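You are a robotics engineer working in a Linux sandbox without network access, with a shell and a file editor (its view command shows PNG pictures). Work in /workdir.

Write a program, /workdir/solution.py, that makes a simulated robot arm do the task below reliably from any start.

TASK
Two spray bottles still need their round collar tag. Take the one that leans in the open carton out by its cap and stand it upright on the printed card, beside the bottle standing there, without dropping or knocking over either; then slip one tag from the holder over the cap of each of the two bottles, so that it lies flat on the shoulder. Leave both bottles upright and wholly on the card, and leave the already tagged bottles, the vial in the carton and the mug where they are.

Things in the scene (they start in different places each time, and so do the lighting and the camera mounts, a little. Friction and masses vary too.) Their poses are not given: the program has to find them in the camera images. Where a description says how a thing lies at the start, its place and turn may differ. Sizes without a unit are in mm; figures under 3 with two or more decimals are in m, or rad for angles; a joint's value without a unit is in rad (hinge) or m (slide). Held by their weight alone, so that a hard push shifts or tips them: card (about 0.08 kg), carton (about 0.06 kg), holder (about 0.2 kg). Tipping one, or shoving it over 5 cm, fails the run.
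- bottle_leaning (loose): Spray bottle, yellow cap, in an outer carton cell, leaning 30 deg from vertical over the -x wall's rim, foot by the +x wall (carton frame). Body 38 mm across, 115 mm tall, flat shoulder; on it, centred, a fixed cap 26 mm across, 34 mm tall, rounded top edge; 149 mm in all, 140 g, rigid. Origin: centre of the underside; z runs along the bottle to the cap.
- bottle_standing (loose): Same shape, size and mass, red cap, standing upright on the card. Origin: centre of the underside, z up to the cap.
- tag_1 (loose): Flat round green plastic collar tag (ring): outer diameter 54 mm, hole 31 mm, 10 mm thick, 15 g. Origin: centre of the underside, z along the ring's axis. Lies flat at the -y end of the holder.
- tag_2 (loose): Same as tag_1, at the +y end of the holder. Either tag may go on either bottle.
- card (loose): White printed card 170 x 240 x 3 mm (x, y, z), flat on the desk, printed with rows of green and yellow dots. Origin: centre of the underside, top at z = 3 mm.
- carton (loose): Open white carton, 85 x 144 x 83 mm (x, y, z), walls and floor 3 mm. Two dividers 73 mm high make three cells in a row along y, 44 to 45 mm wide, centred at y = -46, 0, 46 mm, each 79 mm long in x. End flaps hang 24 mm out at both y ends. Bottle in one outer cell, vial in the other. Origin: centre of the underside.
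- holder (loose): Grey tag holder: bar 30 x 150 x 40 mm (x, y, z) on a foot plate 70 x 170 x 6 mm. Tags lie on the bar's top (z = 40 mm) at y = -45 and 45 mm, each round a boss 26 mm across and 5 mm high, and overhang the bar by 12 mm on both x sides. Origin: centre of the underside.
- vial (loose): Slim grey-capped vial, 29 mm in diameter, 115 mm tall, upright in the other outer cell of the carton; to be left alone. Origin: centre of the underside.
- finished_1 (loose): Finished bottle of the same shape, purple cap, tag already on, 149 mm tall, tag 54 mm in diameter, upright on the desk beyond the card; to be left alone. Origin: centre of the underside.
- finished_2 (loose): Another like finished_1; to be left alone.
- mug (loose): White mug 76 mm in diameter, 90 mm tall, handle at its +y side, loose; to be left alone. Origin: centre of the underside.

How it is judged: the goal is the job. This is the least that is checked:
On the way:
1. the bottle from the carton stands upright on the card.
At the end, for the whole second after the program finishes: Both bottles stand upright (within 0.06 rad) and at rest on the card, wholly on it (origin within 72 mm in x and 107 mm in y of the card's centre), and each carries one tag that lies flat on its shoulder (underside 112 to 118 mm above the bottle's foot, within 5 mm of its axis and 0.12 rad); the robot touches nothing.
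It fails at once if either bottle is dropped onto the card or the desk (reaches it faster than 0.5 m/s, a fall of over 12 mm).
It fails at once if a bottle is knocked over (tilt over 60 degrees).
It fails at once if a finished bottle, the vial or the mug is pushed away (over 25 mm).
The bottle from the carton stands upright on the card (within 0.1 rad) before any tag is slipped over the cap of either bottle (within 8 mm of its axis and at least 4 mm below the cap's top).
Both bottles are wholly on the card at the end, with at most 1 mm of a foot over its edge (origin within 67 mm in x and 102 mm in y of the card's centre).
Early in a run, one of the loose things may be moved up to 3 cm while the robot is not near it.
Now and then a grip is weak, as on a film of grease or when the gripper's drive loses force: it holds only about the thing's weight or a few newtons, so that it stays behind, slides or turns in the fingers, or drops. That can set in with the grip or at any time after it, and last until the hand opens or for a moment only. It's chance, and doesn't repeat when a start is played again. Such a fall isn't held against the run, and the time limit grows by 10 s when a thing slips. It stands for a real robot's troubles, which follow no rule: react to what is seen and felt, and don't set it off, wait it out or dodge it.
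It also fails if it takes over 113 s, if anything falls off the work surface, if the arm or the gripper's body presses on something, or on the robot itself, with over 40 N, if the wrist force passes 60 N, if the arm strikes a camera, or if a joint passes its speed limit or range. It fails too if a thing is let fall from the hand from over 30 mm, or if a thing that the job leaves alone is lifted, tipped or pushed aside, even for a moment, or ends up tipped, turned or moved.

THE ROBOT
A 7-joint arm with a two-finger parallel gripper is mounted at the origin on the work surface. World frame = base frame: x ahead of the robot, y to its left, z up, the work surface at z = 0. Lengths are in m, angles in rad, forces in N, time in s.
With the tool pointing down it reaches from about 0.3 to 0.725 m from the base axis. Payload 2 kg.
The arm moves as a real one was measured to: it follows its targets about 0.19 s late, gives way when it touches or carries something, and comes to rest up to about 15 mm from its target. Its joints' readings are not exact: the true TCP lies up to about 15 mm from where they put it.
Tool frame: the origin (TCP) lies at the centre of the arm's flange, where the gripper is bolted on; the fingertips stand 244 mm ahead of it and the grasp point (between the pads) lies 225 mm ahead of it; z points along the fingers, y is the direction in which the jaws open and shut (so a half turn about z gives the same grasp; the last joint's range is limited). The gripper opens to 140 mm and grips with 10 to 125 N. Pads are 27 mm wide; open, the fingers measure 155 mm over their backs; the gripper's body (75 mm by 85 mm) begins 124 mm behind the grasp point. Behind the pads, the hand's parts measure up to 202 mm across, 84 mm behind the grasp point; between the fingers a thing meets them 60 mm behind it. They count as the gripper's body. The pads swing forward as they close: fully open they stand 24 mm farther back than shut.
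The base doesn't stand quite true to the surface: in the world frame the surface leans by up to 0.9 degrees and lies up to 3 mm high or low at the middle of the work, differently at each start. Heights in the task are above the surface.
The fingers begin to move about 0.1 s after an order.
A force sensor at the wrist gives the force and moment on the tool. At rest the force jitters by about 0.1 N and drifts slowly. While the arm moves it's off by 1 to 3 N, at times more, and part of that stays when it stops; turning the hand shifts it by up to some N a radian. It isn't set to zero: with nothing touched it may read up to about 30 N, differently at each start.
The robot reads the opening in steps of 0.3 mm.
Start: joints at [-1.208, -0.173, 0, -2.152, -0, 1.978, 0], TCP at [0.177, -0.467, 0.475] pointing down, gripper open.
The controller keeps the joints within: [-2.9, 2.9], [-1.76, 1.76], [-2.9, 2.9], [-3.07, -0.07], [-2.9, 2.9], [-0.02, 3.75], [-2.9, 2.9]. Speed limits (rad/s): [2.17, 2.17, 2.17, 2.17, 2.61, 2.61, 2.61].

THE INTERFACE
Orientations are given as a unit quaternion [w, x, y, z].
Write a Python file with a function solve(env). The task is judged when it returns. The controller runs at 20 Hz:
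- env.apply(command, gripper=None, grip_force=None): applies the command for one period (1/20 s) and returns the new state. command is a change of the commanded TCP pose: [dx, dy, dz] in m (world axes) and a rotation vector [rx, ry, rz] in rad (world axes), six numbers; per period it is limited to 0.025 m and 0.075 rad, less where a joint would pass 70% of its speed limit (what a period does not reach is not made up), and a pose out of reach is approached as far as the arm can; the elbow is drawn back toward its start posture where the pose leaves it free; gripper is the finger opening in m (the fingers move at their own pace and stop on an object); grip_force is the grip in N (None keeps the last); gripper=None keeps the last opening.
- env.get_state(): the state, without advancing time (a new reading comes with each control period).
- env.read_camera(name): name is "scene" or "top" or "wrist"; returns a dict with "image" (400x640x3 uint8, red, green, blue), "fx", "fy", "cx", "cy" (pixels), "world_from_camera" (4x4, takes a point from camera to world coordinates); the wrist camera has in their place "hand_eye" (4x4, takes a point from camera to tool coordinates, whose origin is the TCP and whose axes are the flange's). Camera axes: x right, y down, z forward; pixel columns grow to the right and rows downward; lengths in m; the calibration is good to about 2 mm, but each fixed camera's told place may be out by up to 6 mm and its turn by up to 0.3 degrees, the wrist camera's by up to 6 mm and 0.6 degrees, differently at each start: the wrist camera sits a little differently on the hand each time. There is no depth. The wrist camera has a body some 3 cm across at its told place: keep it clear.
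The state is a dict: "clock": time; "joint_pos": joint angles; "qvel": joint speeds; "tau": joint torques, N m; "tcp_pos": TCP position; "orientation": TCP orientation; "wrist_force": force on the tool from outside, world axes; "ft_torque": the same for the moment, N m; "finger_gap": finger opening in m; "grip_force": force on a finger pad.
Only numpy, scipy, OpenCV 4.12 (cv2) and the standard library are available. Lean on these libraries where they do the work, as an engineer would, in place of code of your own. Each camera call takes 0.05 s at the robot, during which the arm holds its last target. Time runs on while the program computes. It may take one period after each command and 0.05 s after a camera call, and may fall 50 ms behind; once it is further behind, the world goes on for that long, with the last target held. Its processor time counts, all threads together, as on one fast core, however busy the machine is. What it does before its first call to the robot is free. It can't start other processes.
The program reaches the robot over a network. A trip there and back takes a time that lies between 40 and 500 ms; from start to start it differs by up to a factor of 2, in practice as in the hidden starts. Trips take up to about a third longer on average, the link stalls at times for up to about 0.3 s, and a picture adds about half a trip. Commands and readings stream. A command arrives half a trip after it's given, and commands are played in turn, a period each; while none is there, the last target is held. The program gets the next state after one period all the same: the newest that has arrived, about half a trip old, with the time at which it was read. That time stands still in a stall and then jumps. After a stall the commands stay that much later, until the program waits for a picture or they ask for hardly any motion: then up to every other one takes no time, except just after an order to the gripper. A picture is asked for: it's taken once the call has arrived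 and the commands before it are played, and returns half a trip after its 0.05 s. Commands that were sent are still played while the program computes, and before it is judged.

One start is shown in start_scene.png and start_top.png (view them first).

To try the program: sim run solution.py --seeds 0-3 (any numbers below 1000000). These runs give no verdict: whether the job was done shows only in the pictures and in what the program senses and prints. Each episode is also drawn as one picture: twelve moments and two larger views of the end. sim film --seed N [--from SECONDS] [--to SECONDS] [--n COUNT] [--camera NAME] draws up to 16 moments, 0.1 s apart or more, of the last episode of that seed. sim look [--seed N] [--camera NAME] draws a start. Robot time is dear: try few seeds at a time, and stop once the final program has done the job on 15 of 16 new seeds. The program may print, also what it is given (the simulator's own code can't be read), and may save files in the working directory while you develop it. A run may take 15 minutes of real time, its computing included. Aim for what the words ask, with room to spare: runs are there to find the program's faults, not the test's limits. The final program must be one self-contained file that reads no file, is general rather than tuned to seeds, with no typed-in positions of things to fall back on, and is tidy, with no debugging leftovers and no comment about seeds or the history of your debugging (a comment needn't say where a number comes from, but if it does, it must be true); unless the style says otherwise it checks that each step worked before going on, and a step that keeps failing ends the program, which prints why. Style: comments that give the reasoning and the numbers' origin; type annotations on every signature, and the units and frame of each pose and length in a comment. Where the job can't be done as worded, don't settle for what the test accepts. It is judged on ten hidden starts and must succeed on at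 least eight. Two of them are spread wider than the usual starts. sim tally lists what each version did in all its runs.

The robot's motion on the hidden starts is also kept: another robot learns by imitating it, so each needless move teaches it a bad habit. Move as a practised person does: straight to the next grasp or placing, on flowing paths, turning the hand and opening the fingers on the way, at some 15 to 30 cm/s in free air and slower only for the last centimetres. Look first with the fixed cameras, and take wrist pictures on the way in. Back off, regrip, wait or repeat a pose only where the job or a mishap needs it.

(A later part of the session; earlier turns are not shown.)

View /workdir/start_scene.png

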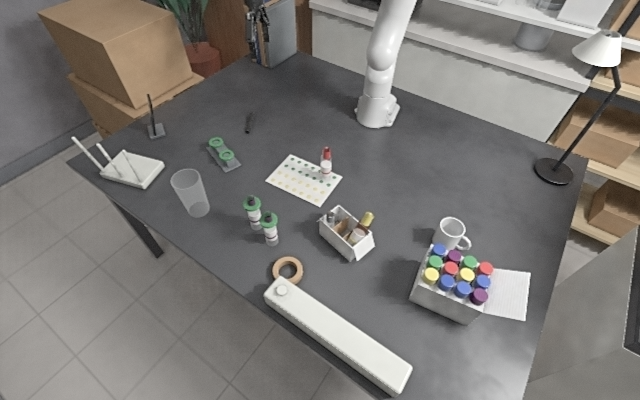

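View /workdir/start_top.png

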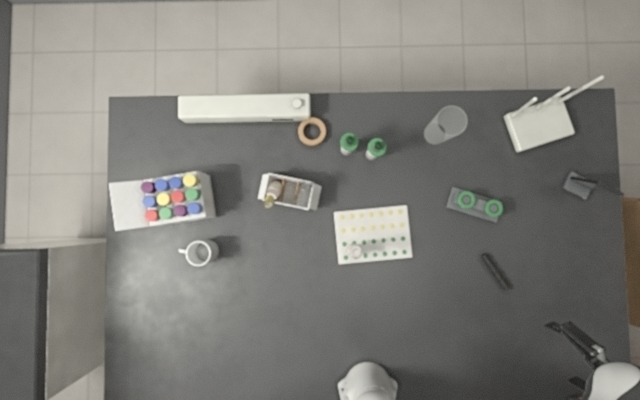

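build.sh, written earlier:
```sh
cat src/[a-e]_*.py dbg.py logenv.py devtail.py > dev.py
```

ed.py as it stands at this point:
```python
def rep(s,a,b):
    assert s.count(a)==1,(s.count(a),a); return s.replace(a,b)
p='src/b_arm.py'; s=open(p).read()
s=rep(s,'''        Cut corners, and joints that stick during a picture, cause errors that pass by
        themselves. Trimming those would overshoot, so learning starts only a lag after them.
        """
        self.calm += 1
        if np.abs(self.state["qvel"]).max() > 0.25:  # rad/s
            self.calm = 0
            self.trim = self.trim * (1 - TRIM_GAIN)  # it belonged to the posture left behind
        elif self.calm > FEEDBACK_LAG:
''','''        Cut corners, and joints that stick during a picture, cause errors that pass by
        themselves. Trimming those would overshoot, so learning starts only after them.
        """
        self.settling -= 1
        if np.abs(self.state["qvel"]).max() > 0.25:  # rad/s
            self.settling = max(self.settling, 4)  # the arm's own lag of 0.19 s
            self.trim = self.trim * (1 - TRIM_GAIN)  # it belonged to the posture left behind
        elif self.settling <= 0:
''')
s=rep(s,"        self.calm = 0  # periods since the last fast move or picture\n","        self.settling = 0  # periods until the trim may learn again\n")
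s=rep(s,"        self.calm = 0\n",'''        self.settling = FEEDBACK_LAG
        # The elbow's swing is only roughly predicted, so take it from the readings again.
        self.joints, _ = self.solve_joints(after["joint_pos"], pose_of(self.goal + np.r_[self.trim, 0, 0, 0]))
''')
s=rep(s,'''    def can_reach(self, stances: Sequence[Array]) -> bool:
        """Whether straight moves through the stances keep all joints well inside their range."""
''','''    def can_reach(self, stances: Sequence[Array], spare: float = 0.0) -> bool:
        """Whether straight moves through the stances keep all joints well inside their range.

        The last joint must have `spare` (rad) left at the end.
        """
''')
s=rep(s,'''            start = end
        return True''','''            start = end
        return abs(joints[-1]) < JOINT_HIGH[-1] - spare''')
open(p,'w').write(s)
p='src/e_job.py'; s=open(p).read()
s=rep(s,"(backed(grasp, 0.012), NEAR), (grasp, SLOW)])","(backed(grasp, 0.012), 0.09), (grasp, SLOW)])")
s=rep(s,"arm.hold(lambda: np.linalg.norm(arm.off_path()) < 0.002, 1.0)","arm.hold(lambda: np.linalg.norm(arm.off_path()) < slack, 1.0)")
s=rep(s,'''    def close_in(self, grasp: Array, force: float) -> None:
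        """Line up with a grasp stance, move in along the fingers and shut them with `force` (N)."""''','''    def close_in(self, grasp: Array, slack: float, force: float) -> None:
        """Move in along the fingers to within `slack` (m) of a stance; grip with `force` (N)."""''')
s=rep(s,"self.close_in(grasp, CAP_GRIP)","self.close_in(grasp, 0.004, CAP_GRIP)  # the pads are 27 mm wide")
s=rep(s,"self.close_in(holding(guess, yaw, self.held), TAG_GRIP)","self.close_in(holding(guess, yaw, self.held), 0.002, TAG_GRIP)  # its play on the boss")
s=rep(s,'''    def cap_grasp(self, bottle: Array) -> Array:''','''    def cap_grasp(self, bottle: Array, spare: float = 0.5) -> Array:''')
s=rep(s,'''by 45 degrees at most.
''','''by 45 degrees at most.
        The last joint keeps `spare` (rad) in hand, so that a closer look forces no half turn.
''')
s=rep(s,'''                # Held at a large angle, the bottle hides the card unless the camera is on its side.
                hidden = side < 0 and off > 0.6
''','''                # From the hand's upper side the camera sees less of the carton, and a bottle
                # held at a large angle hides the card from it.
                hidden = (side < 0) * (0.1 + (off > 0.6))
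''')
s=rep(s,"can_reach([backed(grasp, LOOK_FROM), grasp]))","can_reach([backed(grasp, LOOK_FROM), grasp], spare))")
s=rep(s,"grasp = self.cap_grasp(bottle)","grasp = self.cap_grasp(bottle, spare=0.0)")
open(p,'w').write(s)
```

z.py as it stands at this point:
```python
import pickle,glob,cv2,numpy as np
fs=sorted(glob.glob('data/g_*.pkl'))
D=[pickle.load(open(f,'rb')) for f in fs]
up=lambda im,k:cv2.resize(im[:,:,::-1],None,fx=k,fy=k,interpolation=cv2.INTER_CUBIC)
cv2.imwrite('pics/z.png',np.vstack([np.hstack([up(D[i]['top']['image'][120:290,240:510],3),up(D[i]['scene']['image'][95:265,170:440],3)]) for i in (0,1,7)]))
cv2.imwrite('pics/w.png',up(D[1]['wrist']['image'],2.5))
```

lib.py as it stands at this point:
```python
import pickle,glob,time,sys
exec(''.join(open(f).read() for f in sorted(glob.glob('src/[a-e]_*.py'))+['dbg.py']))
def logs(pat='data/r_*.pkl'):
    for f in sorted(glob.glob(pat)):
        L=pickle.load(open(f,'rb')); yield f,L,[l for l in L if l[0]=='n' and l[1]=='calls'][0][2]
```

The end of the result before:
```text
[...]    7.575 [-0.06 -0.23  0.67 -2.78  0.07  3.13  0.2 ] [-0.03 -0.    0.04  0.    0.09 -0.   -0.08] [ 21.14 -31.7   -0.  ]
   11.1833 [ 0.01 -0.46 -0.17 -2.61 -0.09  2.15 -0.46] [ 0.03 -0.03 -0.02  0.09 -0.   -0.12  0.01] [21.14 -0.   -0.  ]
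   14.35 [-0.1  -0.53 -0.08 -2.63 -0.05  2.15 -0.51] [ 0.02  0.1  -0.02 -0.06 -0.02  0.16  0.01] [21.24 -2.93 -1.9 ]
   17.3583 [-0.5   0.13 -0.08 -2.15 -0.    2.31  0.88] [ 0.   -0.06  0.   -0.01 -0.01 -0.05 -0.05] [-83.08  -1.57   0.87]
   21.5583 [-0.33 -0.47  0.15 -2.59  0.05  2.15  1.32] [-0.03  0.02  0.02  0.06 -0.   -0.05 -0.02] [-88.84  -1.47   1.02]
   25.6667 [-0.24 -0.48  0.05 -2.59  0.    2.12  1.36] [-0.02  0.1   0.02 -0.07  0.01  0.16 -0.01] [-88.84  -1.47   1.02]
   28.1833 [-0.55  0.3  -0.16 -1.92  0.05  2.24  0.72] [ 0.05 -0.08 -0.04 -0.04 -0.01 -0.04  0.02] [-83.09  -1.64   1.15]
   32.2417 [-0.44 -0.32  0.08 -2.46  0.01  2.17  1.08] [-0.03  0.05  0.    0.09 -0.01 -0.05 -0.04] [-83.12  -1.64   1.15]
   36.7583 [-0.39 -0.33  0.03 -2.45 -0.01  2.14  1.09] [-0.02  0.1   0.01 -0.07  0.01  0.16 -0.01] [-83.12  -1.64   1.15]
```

```bash
cd /workdir; cat > ed.py <<'E'
def rep(s,a,b):
    assert s.count(a)==1,(s.count(a),a); return s.replace(a,b)
p='src/e_job.py'; s=open(p).read()
s=rep(s,'''                # From the hand's upper side the camera sees less of the carton, and a bottle
                # held at a large angle hides the card from it.
                hidden = (side < 0) * (0.1 + (off > 0.6))
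''','''                # From above the hand (side 1) the camera sees less of the carton; from below
                # it, a bottle held at a large angle hides the card.
                hidden = 0.1 if side > 0 else float(off > 0.6)
''')
open(p,'w').write(s)
E
python ed.py; sh build.sh; cat > t16.py <<'E'
import pickle,glob,cv2,numpy as np
o=[]
for f in sorted(glob.glob('old9/r_*')+glob.glob('data/r_*')+glob.glob('old/r_17992194*')):
    L=pickle.load(open(f,'rb')); o.append([l for l in L if l[0]=='c' and l[1]=='top'][0][2]['image'][:,80:560,::-1])
o=o[:16]
cv2.imwrite('pics/z.png',np.vstack([np.hstack(o[i:i+4]) for i in range(0,16,4)]))
E
python t16.py
```

View /workdir/pics/z.png

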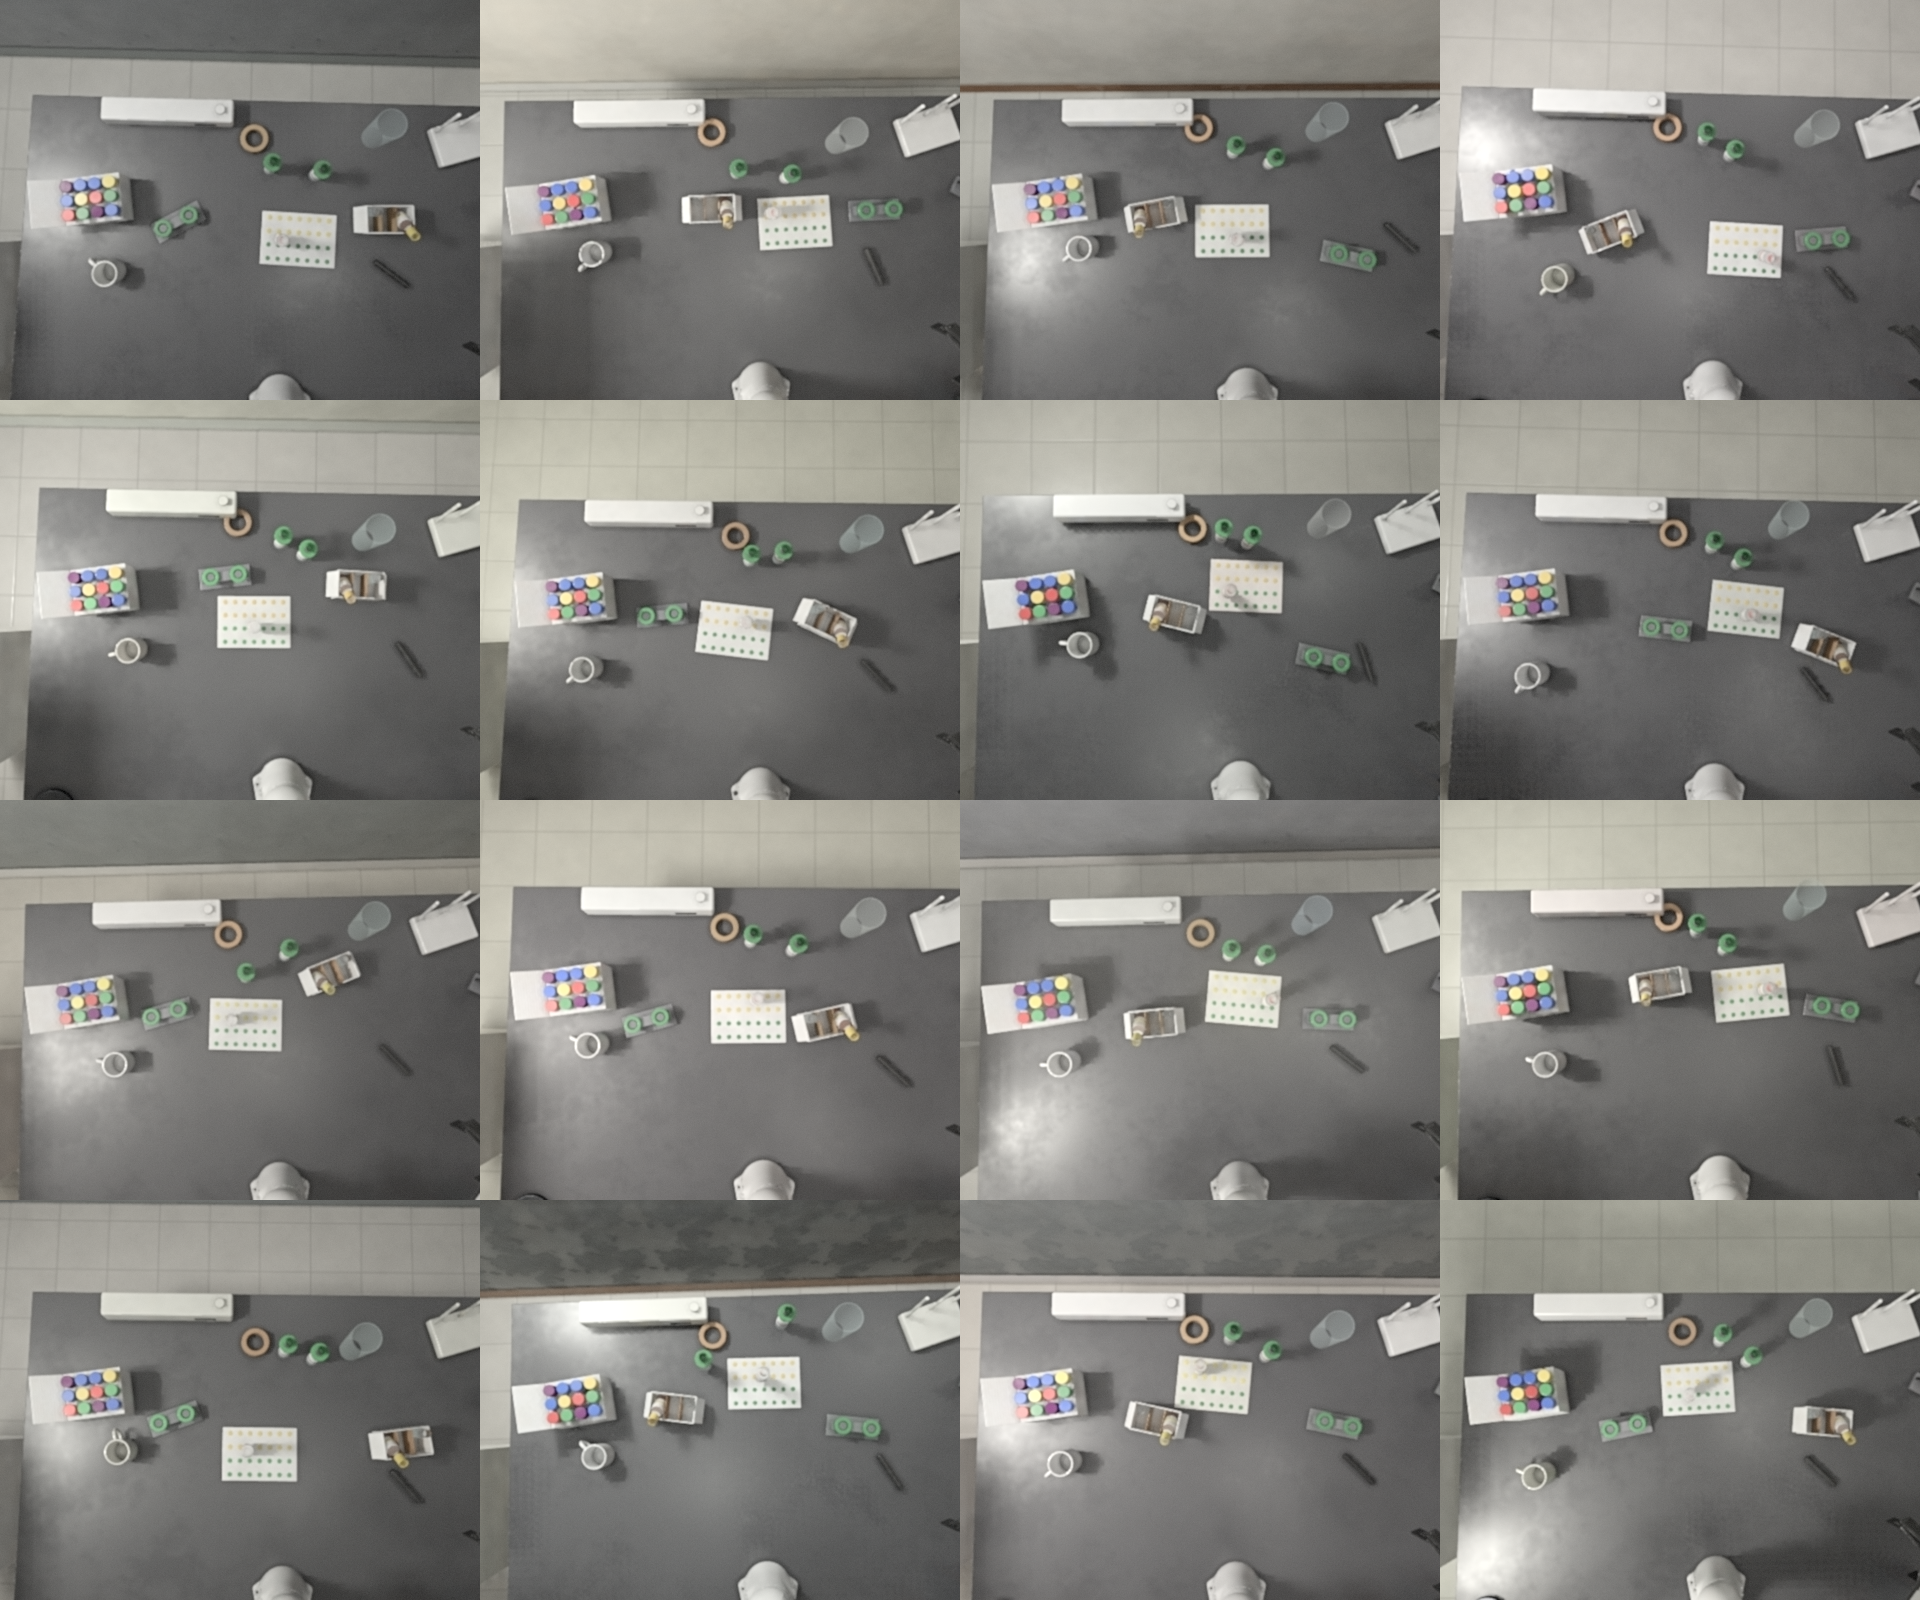

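```bash
cd /workdir; cat > mk.py <<'E'
import glob,re
s=''.join(open(f).read().rstrip('\n')+'\n\n' for f in sorted(glob.glob('src/[a-e]_*.py')))
s='\n'.join(l for l in s.split('\n') if not(l.rstrip().endswith('#DEV') or re.match(r'\s*DBG2?(\.append|=)',l)))
s=re.sub(r'\n{4,}','\n\n\n',s); s=re.sub(r'\n+(# -{20,})',r'\n\n\n\1',s)
open('solution.py','w').write(s.rstrip('\n')+'\n')
E
python mk.py; grep -n "DBG\|DEV\|print" solution.py; awk 'length>100{print FILENAME": "FNR": "length}' solution.py; python -m pyflakes solution.py 2>&1 | head; python - <<'E'
import ast
t=ast.parse(open('/workdir/solution.py').read())
names=[n.id for n in ast.walk(t) if isinstance(n,ast.Name) and isinstance(n.ctx,ast.Load)]+[n.attr for n in ast.walk(t) if isinstance(n,ast.Attribute) and isinstance(n.ctx,ast.Load)]
for n in ast.walk(t):
    if isinstance(n,ast.FunctionDef):
        if n.returns is None or any(a.annotation is None and a.arg!='self' for a in n.args.args): print('annot',n.name)
        if n.name not in names and not n.name.startswith('__'): print('unused fn',n.name)
        loads={m.id for m in ast.walk(n) if isinstance(m,ast.Name) and isinstance(m.ctx,ast.Load)}
        for m in ast.walk(n):
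            v=m.id if isinstance(m,ast.Name) and isinstance(m.ctx,ast.Store) else m.arg if isinstance(m,ast.arg) else None
            if v and v not in loads and v not in('_','self'): print('unused',n.name,v)
        if n.end_lineno-n.lineno>40: print('long',n.name,n.end_lineno-n.lineno)
for n in t.body:
    for m in ast.walk(n) if isinstance(n,(ast.Assign,ast.Import,ast.ImportFrom)) else []:
        v=m.id if isinstance(m,ast.Name) and isinstance(m.ctx,ast.Store) else (m.asname or m.name) if isinstance(m,ast.alias) else None
        if v and v not in names: print('unused global',v)
E
wc -l solution.py; sed -n '/^class Job/,$p' solution.py | sed -n '/def set_down/,/def let_go/p;/def cap_grasp/,$p'
```

```text
1427:                print(f"{name}: {failure}; trying again.")
1452:        print(f"Stopped: {failure}.")
1454:        print("Both bottles stand on the card, each with a tag flat on its shoulder.")
solution.py: 305: 110
solution.py: 753: 101
solution.py: 872: 103
solution.py: 915: 102
solution.py: 1102: 102
solution.py: 1199: 101
solution.py: 1437: 105
solution.py: 1440: 105
solution.py: 1442: 102
unused fn blobs
unused calibrate_wrist eye
unused carton_edges eye
unused fn red
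long stand_bottle 44
long tag_bottle 47
unused global annotations
1454 solution.py
    def set_down(self, path: Array, width: float) -> None:
        """Lower a load on a path that ends OVERTRAVEL past its seat, until it is felt to rest."""
        arm = self.arm
        seat, free = path[-1, 2] + OVERTRAVEL, arm.state["wrist_force"][2]

        def stopped(force: float) -> bool:
            return arm.state["wrist_force"][2] - free > force or not self.holds(width)

        # In slow moves the force is off by about 1 N; in contact the arm gives 1 mm per N.
        for stance in path:
            arm.step(stance, steer=stance[2] > seat + 0.005 and not stopped(2))
            # Well above the seat, a touch may be the cap's rounded edge guiding a tag in.
            if stopped(5) and (arm.hand[2, 3] < seat + 0.008
                               or not arm.hold(lambda: not stopped(3), 0.5, steer=False)):
                break
        # A tag caught on the cap's top is 30 mm too high, and no waiting will bring it down.
        if self.holds(width) and stopped(3) and arm.hand[2, 3] > seat + 0.022:
            raise StepFailed("it met something on the way down")
        arm.hold(lambda: stopped(1.5) and arm.hand[2, 3] < seat + 0.006, 0.7, steer=False)
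        if not stopped(1.0):  # 18 mm more; if still nothing is felt, it is sliding in a weak grip
            arm.follow(arm.plan([(raised(arm.goal, -0.018), 0.02)]), steer=False,
                       stop=lambda: stopped(2))
        if not self.holds(width):
            raise StepFailed("it slipped out of the fingers")
        if arm.hand[2, 3] > seat + 0.022:
            raise StepFailed("it did not come down")

    def let_go(self, gap: float, rise: float) -> View:
    def cap_grasp(self, bottle: Array, spare: float = 0.5) -> Array:
        """The stance for gripping a bottle's cap, as nearly along its axis as the arm can.

        The jaws are level, and the hand leans the way the bottle does, by 45 degrees at most.
        The last joint keeps `spare` (rad) in hand, so that a closer look forces no half turn.
        """
        axis, now = bottle[:3, 2], self.arm.goal[3]
        tilt = np.arccos(np.clip(axis[2], -1, 1))
        heading = np.arctan2(axis[1], axis[0]) if tilt > 0.1 else now + np.pi
        options = []
        for turn, side in ((0, 1), (np.pi, -1), (-np.pi, -1), (2 * np.pi, 1), (-2 * np.pi, 1)):
            for lean in np.linspace(min(tilt, np.pi / 4), max(tilt - 1.45, 0), 8):
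                # Pads at an angle to the cap reach further with their corners, which must stay
                # 7 mm above the shoulder and 4 mm above whatever a lying bottle lies on.
                off = tilt - lean
                z = SHOULDER_Z + 0.007 + tip_reach(0) * np.cos(off) + PAD_HALF * np.sin(off)
                grasp = np.r_[transform(bottle, z * UP), heading + turn, side * lean, 0]
                lowest = grasp[2] - tip_reach(0) * np.cos(lean) - PAD_HALF * np.sin(lean)
                grasp[2] += max(bottle[2, 3] - BODY_R + 0.004 - lowest, 0)
                # From above the hand (side 1) the camera sees less of the carton; from below
                # it, a bottle held at a large angle hides the card.
                hidden = 0.1 if side > 0 else float(off > 0.6)
                options.append((off + 0.15 * abs(grasp[3] - now) + hidden, grasp))
        for _, grasp in sorted(options, key=lambda option: option[0]):
            if (hand_is_clear(grasp, self.obstacles())
                    and self.arm.can_reach([backed(grasp, LOOK_FROM), grasp], spare)):
                return grasp
        raise StepFailed("the bottle is out of reach")

    def grip_bottle(self, colour: str) -> None:
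        """Grip the cap of the bottle in the carton, or of the stray one."""
        if self.stray is None:
            view = self.look_at(self.cap_grasp(self.carton @ leaning_bottle(self.cell)), CAP_OPEN)
            self.carton = fit_carton(view, self.carton)
            # A bottle that has slipped back may lean less than at first.
            poses = [self.carton @ leaning_bottle(self.cell, LEAN - less)
                     for less in (np.arange(0, 0.25, 0.04) if self.failures else (0,))]
            try:
                bottle = fit_bottle(view, colour, poses, grid(*[spread(0.008, 0.001)] * 2),
                                    (0.004, 0.004, 0.001, 0.03, 0.02, 0.01), in_carton=True)
            except StepFailed:
                if self.failures:
                    raise
                bottle = poses[0]  # seen end on, its edges merge; the cell fixes it to 3 mm
        else:
            view = self.look_at(self.cap_grasp(self.stray), CAP_OPEN)
            cap = self.stray @ BOTTLE_FROM_CAP
            level = grid(spread(0.033, 0.0015), spread(0.033, 0.0015)) @ cap[:3, :3]
            # Lying, its heading is in doubt; leaning, its pitch.
            turns = (0.1, 0.01, 0.01) if cap[2, 2] < 0.5 else (0.02, 0.1, 0.01)
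            bottle = fit_bottle(view, colour, [self.stray], level, (0.008, 0.008, 0.008, *turns))
        grasp = self.cap_grasp(bottle, spare=0.0)
        self.close_in(grasp, 0.004, CAP_GRIP)  # the pads are 27 mm wide
        self.feet.pop(colour, None)
        # The pads square the bottle up to the jaws; what is left is its pitch between them.
        cap = np.linalg.inv(pose_of(grasp)) @ bottle @ BOTTLE_FROM_CAP
        pitch = np.arctan2(cap[0, 2], cap[2, 2])
        self.held = make_pose(cap[:3, 3] * [1, 0, 1], pitch=pitch) @ CAP_FROM_BOTTLE

    def choose_spot(self, other: str, yaw: float) -> Array:
        """A place (m, card frame) beside the other bottle, for a hand at that yaw."""
        spots = grid(*(spread(half - 0.019, 0.005) for half in ON_CARD), [CARD_H])
        places = transform(self.card, spots)
        apart = np.linalg.norm(spots - self.feet[other], axis=1)
        # 90 mm leaves the open fingers 17 mm from the other bottle's tag, however they are turned.
        cost = np.abs(apart - 0.09) + 5 * np.maximum(0.09 - apart, 0)
        for tag in self.finished:
            cost += 5 * np.maximum(0.11 - np.linalg.norm(places[:, :2] - tag[:2], axis=1), 0)
        # Side by side across the hand, the wrist camera sees the other cap past the fingers.
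        ahead = (self.bottle(other)[:3, 3] - places) @ [np.cos(yaw), np.sin(yaw), 0]
        cost += 0.5 * np.abs(ahead + 0.01)
        # Other things being equal: a short way, and the middle of the card.
        cost += 0.15 * np.linalg.norm(places - self.arm.goal[:3], axis=1)
        return spots[(cost + 0.25 * np.linalg.norm(spots, axis=1)).argmin()]

    def measure_held_bottle(self, view: View, hand: Array, colour: str) -> None:
        """See how the bottle sits in the fingers: a weak grip lets it swing or slide down."""
        cap = hand @ self.held @ BOTTLE_FROM_CAP
        shifts = grid(spread(0.007, 0.001), [0], np.arange(-0.021, 0.013, 0.003))

        def fit(swing: float, least: float) -> Array:
            poses = [cap @ make_pose(pitch=pitch) @ CAP_FROM_BOTTLE for pitch in spread(swing, 0.02)]
            return fit_bottle(view, colour, poses, shifts, (0.003, 0.001, 0.003, 0.01, 0.04, 0.01),
                              least=least)

        try:
            bottle = fit(0.06, 0.6)  # as gripped, with no more of it hidden than the pads hide
        except StepFailed:
            bottle = fit(0.6, 0.45)  # it can have swung by as much as the hand has tilted
        self.held = np.linalg.inv(hand) @ bottle

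    def stand_bottle(self, colour: str) -> None:
        """Take a bottle by its cap, stand it on the card and see that it stands there."""
        arm, lift = self.arm, []
        other = "red" if colour == "yellow" else "yellow"
        if not self.holds(2 * CAP_R):
            self.grip_bottle(colour)
            if self.stray is None:
                self.look_again()  # costs little: the fingers are still shutting
            axis = (pose_of(arm.goal) @ self.held)[:3, 2]
            # Between the bottle's axis and the vertical, it rubs neither the rim nor the far wall.
            # A lying bottle goes up until its foot can swing down over the other bottles.
            out = 0.065 * UP + 0.04 * axis if axis[2] > 0.7 else 0.28 * UP
            lift = [(raised(arm.goal, 0.015), NEAR), (arm.goal + np.r_[out, 0, 0, 0], 0.2)]
        start = lift[-1][0] if lift else arm.goal

        def above(height: float) -> Array:
            return holding(self.card @ make_pose(spot + height * UP), yaw, self.held)

        for yaw in start[3] + np.array(sorted(spread(2 * np.pi, 0.3), key=abs)):
            spot = self.choose_spot(other, yaw)
            if (hand_is_clear(above(0), self.obstacles())
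                    and arm.can_reach([start, above(0.06), above(0), backed(above(0), 0.07)])):
                break
        else:
            raise StepFailed("the arm cannot hold the bottle upright over the card")
        way = self.arch(start, above(0.06), np.linalg.norm(self.held[:3, 3]))
        self.carry(arm.plan([*lift, *way, (above(0.035), 0.1)]), 2 * CAP_R)

        view, hand = self.wrist_view()
        self.measure_held_bottle(view, hand, colour)
        # If the hand hides the card or the other cap, the fixed cameras' word will do for placing.
        with suppress(StepFailed):
            rough, self.card = self.card, fit_card(view, self.card, 0.056)
            offset = self.card[:3, 3] - rough[:3, 3]
            if np.linalg.norm(offset) < 0.03:  # from fixed cameras to arm, so it holds for the tags
                for tags in (self.finished, self.loose):
                    tags[:] = [tag + offset for tag in tags]
            self.measure_foot(view, other, self.feet[other], 0.036)
        if np.linalg.norm(spot - self.feet[other]) < 0.08:
            spot = self.choose_spot(other, yaw)
        self.set_down(arm.plan([(above(0.02), 0.08), (above(-OVERTRAVEL), SLOW)]), 2 * CAP_R)

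        view = self.let_go(CAP_OPEN, 0.06)
        self.card = fit_card(view, self.card, 0.028)
        self.measure_foot(view, colour, spot, 0.018)

    def recover_bottle(self, colour: str) -> bool:
        """Find a bottle that got away; True if it has come to stand well on the card."""
        origin = self.carton @ leaning_bottle(self.cell) if self.stray is None else self.stray
        if self.holds(2 * CAP_R) or self.stayed_behind(transform(origin, CAP_MID_Z * UP)):
            return False
        if colour == "red":
            raise StepFailed("the red-capped bottle could not be moved further onto the card")
        self.stray = find_stray_bottle(*self.survey(), self.carton)
        foot = self.on_card(self.stray[:3, 3])
        if self.stray[2, 2] < 0.99 or np.any(np.abs(foot[:2]) > ON_CARD):
            return False
        view = self.look_at(self.cap_grasp(self.stray), CAP_OPEN)
        self.card = fit_card(view, self.card, 0.056)
        self.measure_foot(view, colour, foot, 0.036)
        return np.linalg.norm(self.feet[colour] - self.feet["red"]) > 0.07

    # ------------------------------------------------------------------ the tags

    def slip_yaw(self, colour: str, start: float) -> tuple[float, float]:
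        """The hand's yaw for tagging a bottle, near the yaw `start`, and a cost in rad."""
        foot = self.bottle(colour)[:3, 3]
        dots = transform(self.card, DOTS) - foot
        dots = dots[np.linalg.norm(dots, axis=1) > 0.028]  # the bottle hides the nearest
        yaws = start + spread(4 * np.pi, 0.1)
        yaws = yaws[wrist_allows(foot, yaws)]
        # Only dots on the camera's side of the bottle are sure not to be behind tag or fingers.
        in_sight = np.sum(dots[:, :2] @ [np.cos(yaws), np.sin(yaws)] < 0.005, axis=0)
        room = finger_room(foot, yaws, self.bottles(but=colour), TAG_OPEN / 2 + PAD_THICK)
        cost = (np.abs(yaws - start) + 0.5 * np.maximum(10 - in_sight, 0)
                + 100 * np.maximum(0.015 - room, 0))
        return yaws[cost.argmin()], cost.min()

    def pick_yaw(self, tag: Array, colours: Sequence[str]) -> float:
        """The hand's yaw for taking a tag (m, world), which also suits the bottles still to do."""
        if np.all(np.abs(transform(np.linalg.inv(self.holder), tag)[:2]) < (0.1, 0.05)):
            # Jaws across the bar; beyond 20 degrees of skew a pad's corner would touch it.
            skews = np.tile(spread(0.34, 0.17), 3)
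            yaws = stance_of(self.holder)[3] + np.repeat([-np.pi, 0, np.pi], 5) + skews
        else:
            yaws = self.arm.goal[3] + spread(np.pi, 0.2)
            skews = 0 * yaws
        # The fingers' links, level with the bottles' caps, are up to 0.18 m wide at this opening.
        others = [b for b in self.bottles() if np.linalg.norm(b.centre - tag[:2]) > TAG_R]
        cost = (np.abs(yaws - self.arm.goal[3]) + 2 * np.abs(skews)
                + 300 * np.maximum(0.025 - finger_room(tag, yaws, others, 0.09), 0)
                + [sum(self.slip_yaw(colour, yaw)[1] for colour in colours) for yaw in yaws])
        return yaws[np.where(wrist_allows(tag, yaws), cost, np.inf).argmin()]

    def grip_tag(self, colours: Sequence[str]) -> None:
        """Grip the next loose tag: on the holder, or wherever it has fallen."""
        guess = self.card.copy()  # tags lie parallel to the card
        guess[:3, 3] = self.loose[0]
        guess[2, 3] = max(guess[2, 3], HOLDER_H)
        yaw = self.pick_yaw(self.loose[0], colours)
        view = self.look_at(holding(guess, yaw, make_pose(-0.007 * UP)), TAG_OPEN)
        tag = fit_tag(view, [guess], grid(*[spread(0.045, 0.003)] * 2, (-0.04, -0.02, 0)),
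                      (0.01, 0.01, 0.02, 0.01, 0.01, 0.01))
        self.loose[0] = guess[:3, 3] = tag[:3, 3]
        # The fingertips reach 10 mm below a raised tag, and stay 3 mm above the desk or card.
        height = transform(np.linalg.inv(self.card), tag[:3, 3])[2]
        below = 0.01 if height > HOLDER_H / 2 else -0.003
        self.held = make_pose((below - tip_reach(2 * TAG_R)) * UP)
        self.close_in(holding(guess, yaw, self.held), 0.002, TAG_GRIP)  # its play on the boss

    def measure_held_tag(self, view: View, hand: Array, touched: bool) -> None:
        """See how the tag sits in the fingers; once `touched`, it may have turned between them."""
        # Beyond -0.3 rad it faces the camera, and its outline is that of a smaller pitch again.
        pitches = np.arange(-0.2, 0.7, 0.2) if touched else [0]
        guesses = [hand @ make_pose(self.held[:3, 3], pitch=pitch) for pitch in pitches]
        tag = fit_tag(view, guesses, grid(spread(0.012, 0.001), [0], spread(0.012, 0.006)),
                      (0.005, 0.001, 0.006, 0.01, 0.02, 0.01))
        self.held = np.linalg.inv(hand) @ tag
        # A tilt of 0.1 rad costs the hole only 0.5 mm a side, while tilting the hand to mend it
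        # sends the pads up to 4 mm off their line. So count such a tag as level as it is.
        level = pose_of(self.arm.goal)[:3, :3].T @ self.card[:3, 2]
        if level @ self.held[:3, 2] > np.cos(0.1):
            self.held[:3, :3] = Rotation.align_vectors(level, UP)[0].as_matrix()

    def check_tag(self, view: View, colour: str) -> None:
        """See that a tag lies flat on the bottle's shoulder; one that hangs is to be used next."""
        self.card = fit_card(view, self.card, 0.028)
        shoulder = self.bottle(colour) @ make_pose(SHOULDER_Z * UP)
        tag = fit_tag(view, [shoulder], grid(*[spread(0.012, 0.002)] * 2, (0, 0.012, 0.024, 0.036)),
                      (0.005, 0.005, 0.02, 0.05, 0.05, 0.01))
        off = np.linalg.inv(shoulder) @ tag
        if abs(off[2, 3]) > 0.006 or off[2, 2] < np.cos(0.25):  # measured to 2 mm and 0.1 rad
            self.loose[0], self.sighted = tag[:3, 3], True
            raise StepFailed(f"the tag hangs {off[2, 3] * 1000:.0f} mm above the shoulder")

    def tag_bottle(self, colours: Sequence[str]) -> None:
        """Slip a tag over the first of the bottles still to do, and see that it lies flat."""
        arm, colour = self.arm, colours[0]
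        again = self.holds(2 * TAG_R)
        if not again:
            if not self.loose:
                raise StepFailed("no loose tag is known")
            self.grip_tag(colours)
        yaw, _ = self.slip_yaw(colour, arm.goal[3])

        def at(z: float) -> Array:
            """The stance with the tag's underside on the bottle's axis at z (m, bottle frame)."""
            return holding(self.bottle(colour) @ make_pose(z * UP), yaw, self.held)

        lifted = raised(arm.goal, 0.04 if self.loose[0][2] > 2 * HOLDER_H or again else 0.025)
        legs = [(raised(arm.goal, 0.007), SLOW), (lifted, 0.2)]
        if self.failures or colour not in self.measured:
            # The bottle's place is in doubt. Its cap shows past the tag, and shows its colour,
            # from 60 mm up and 60 mm along the jaws, on the side with more of the card.
            beside = at(CAP_TOP_Z + 0.06)
            jaws = pose_of(beside)[:3, 1]
            beside[:3] += np.copysign(0.06, jaws @ (self.card - self.bottle(colour))[:3, 3]) * jaws
            self.carry(arm.plan([*legs, *self.arch(lifted, beside, tip_reach(0))]), 2 * TAG_R)
            view, _ = self.wrist_view()
            self.card = fit_card(view, self.card, 0.028)
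            try:
                self.measure_foot(view, colour, self.feet[colour], 0.024)
            except StepFailed:
                if colour not in self.measured:
                    raise
            legs = [(at(CAP_TOP_Z + 0.045), NEAR)]
        else:
            legs += self.arch(lifted, at(CAP_TOP_Z + 0.045), tip_reach(0))
        # Joint errors bend a straight move by up to 1 mm in 40, so the last look is from close by.
        self.carry(arm.plan([*legs, (at(CAP_TOP_Z + 0.022), 0.07)]), 2 * TAG_R)

        view, hand = self.wrist_view()
        self.card = fit_card(view, self.card, 0.028)
        self.measure_held_tag(view, hand, again)
        path = arm.plan([(at(CAP_TOP_Z + 0.014), 0.04), (at(SHOULDER_Z - OVERTRAVEL), 0.04)])
        # The hole leaves 2.5 mm all round: go on past the cap's top only when well within that.
        entry = at(CAP_TOP_Z + 0.004)
        self.carry(path[path[:, 2] > entry[2]], 2 * TAG_R)
        arm.hold(lambda: np.linalg.norm(arm.hand[:2, 3] - entry[:2]) < 0.0016
                 and arm.hand[2, 3] < entry[2] + 0.014, 2.0)  # a reading from the way down
        self.set_down(path[path[:, 2] <= entry[2]], 2 * TAG_R)
        self.check_tag(self.let_go(TAG_OPEN, 0.075), colour)
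        del self.loose[0]

    def recover_tag(self, colour: str) -> bool:
        """Find a tag that got away; True if it has fallen into place on the bottle."""
        arm = self.arm
        if self.holds(2 * TAG_R) or self.loose and self.stayed_behind(self.loose[0]):
            return False
        tags = find_tags(*self.survey(), (0, HOLDER_H, SHOULDER_Z))
        foot = self.bottle(colour)[:3, 3]
        on_it = [t for t in tags if t[2] > 2 * HOLDER_H and np.linalg.norm((t - foot)[:2]) < 0.04]
        low = [tag for tag in tags if tag[2] < 2 * HOLDER_H and in_reach(tag)]
        if not on_it + low:
            raise StepFailed("no loose tag is in sight")
        self.loose = sorted(low, key=lambda tag: np.linalg.norm(tag - foot))
        if not on_it:
            return False
        self.loose.insert(0, foot + CAP_MID_Z * UP)
        yaw, _ = self.slip_yaw(colour, arm.goal[3])
        self.check_tag(self.look_at(np.r_[foot + CAP_TOP_Z * UP, yaw, 0, 0], TAG_OPEN), colour)
        del self.loose[0]
        return True

    # ------------------------------------------------------------------ the whole

    def attempt(self, name: str, step: Callable[[], None], recover: Callable[[], bool]) -> None:
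        """Run a step until it works. After a failure `recover` looks, and may find it done."""
        self.failures = 0
        while True:
            try:
                if not (self.failures and recover()):
                    step()
                return
            except StepFailed as failure:
                self.failures += 1
                if self.failures == TRIES:
                    raise StepFailed(f"{name} failed {TRIES} times; {failure}") from None
                print(f"{name}: {failure}; trying again.")

    def run(self) -> None:
        """Do the whole job."""
        self.attempt("Finding the things", self.look_first, lambda: False)
        self.attempt("Standing the bottle", partial(self.stand_bottle, "yellow"),
                     partial(self.recover_bottle, "yellow"))
        for colour in ("yellow", "red"):  # either may have been pushed to the card's edge
            if np.any(np.abs(self.feet[colour][:2]) > ON_CARD + 0.002):
                self.stray = self.bottle(colour)
                self.attempt(f"Moving the {colour}-capped bottle in", partial(self.stand_bottle, colour),
                             partial(self.recover_bottle, colour))
        # The far bottle first, so that the second tag does not pass over the first.
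        colours = sorted(self.feet, key=lambda c: -np.linalg.norm((self.bottle(c) - self.holder)[:3, 3]))
        while colours:
            self.attempt(f"Tagging the {colours[0]}-capped bottle", partial(self.tag_bottle, colours),
                         partial(self.recover_tag, colours[0]))
            del colours[0]


def solve(env: Any) -> None:
    """Run the job; if a step keeps failing, say why and stop."""
    try:
        Job(env).run()
    except StepFailed as failure:
        print(f"Stopped: {failure}.")
    else:
        print("Both bottles stand on the card, each with a tag flat on its shoulder.")
```

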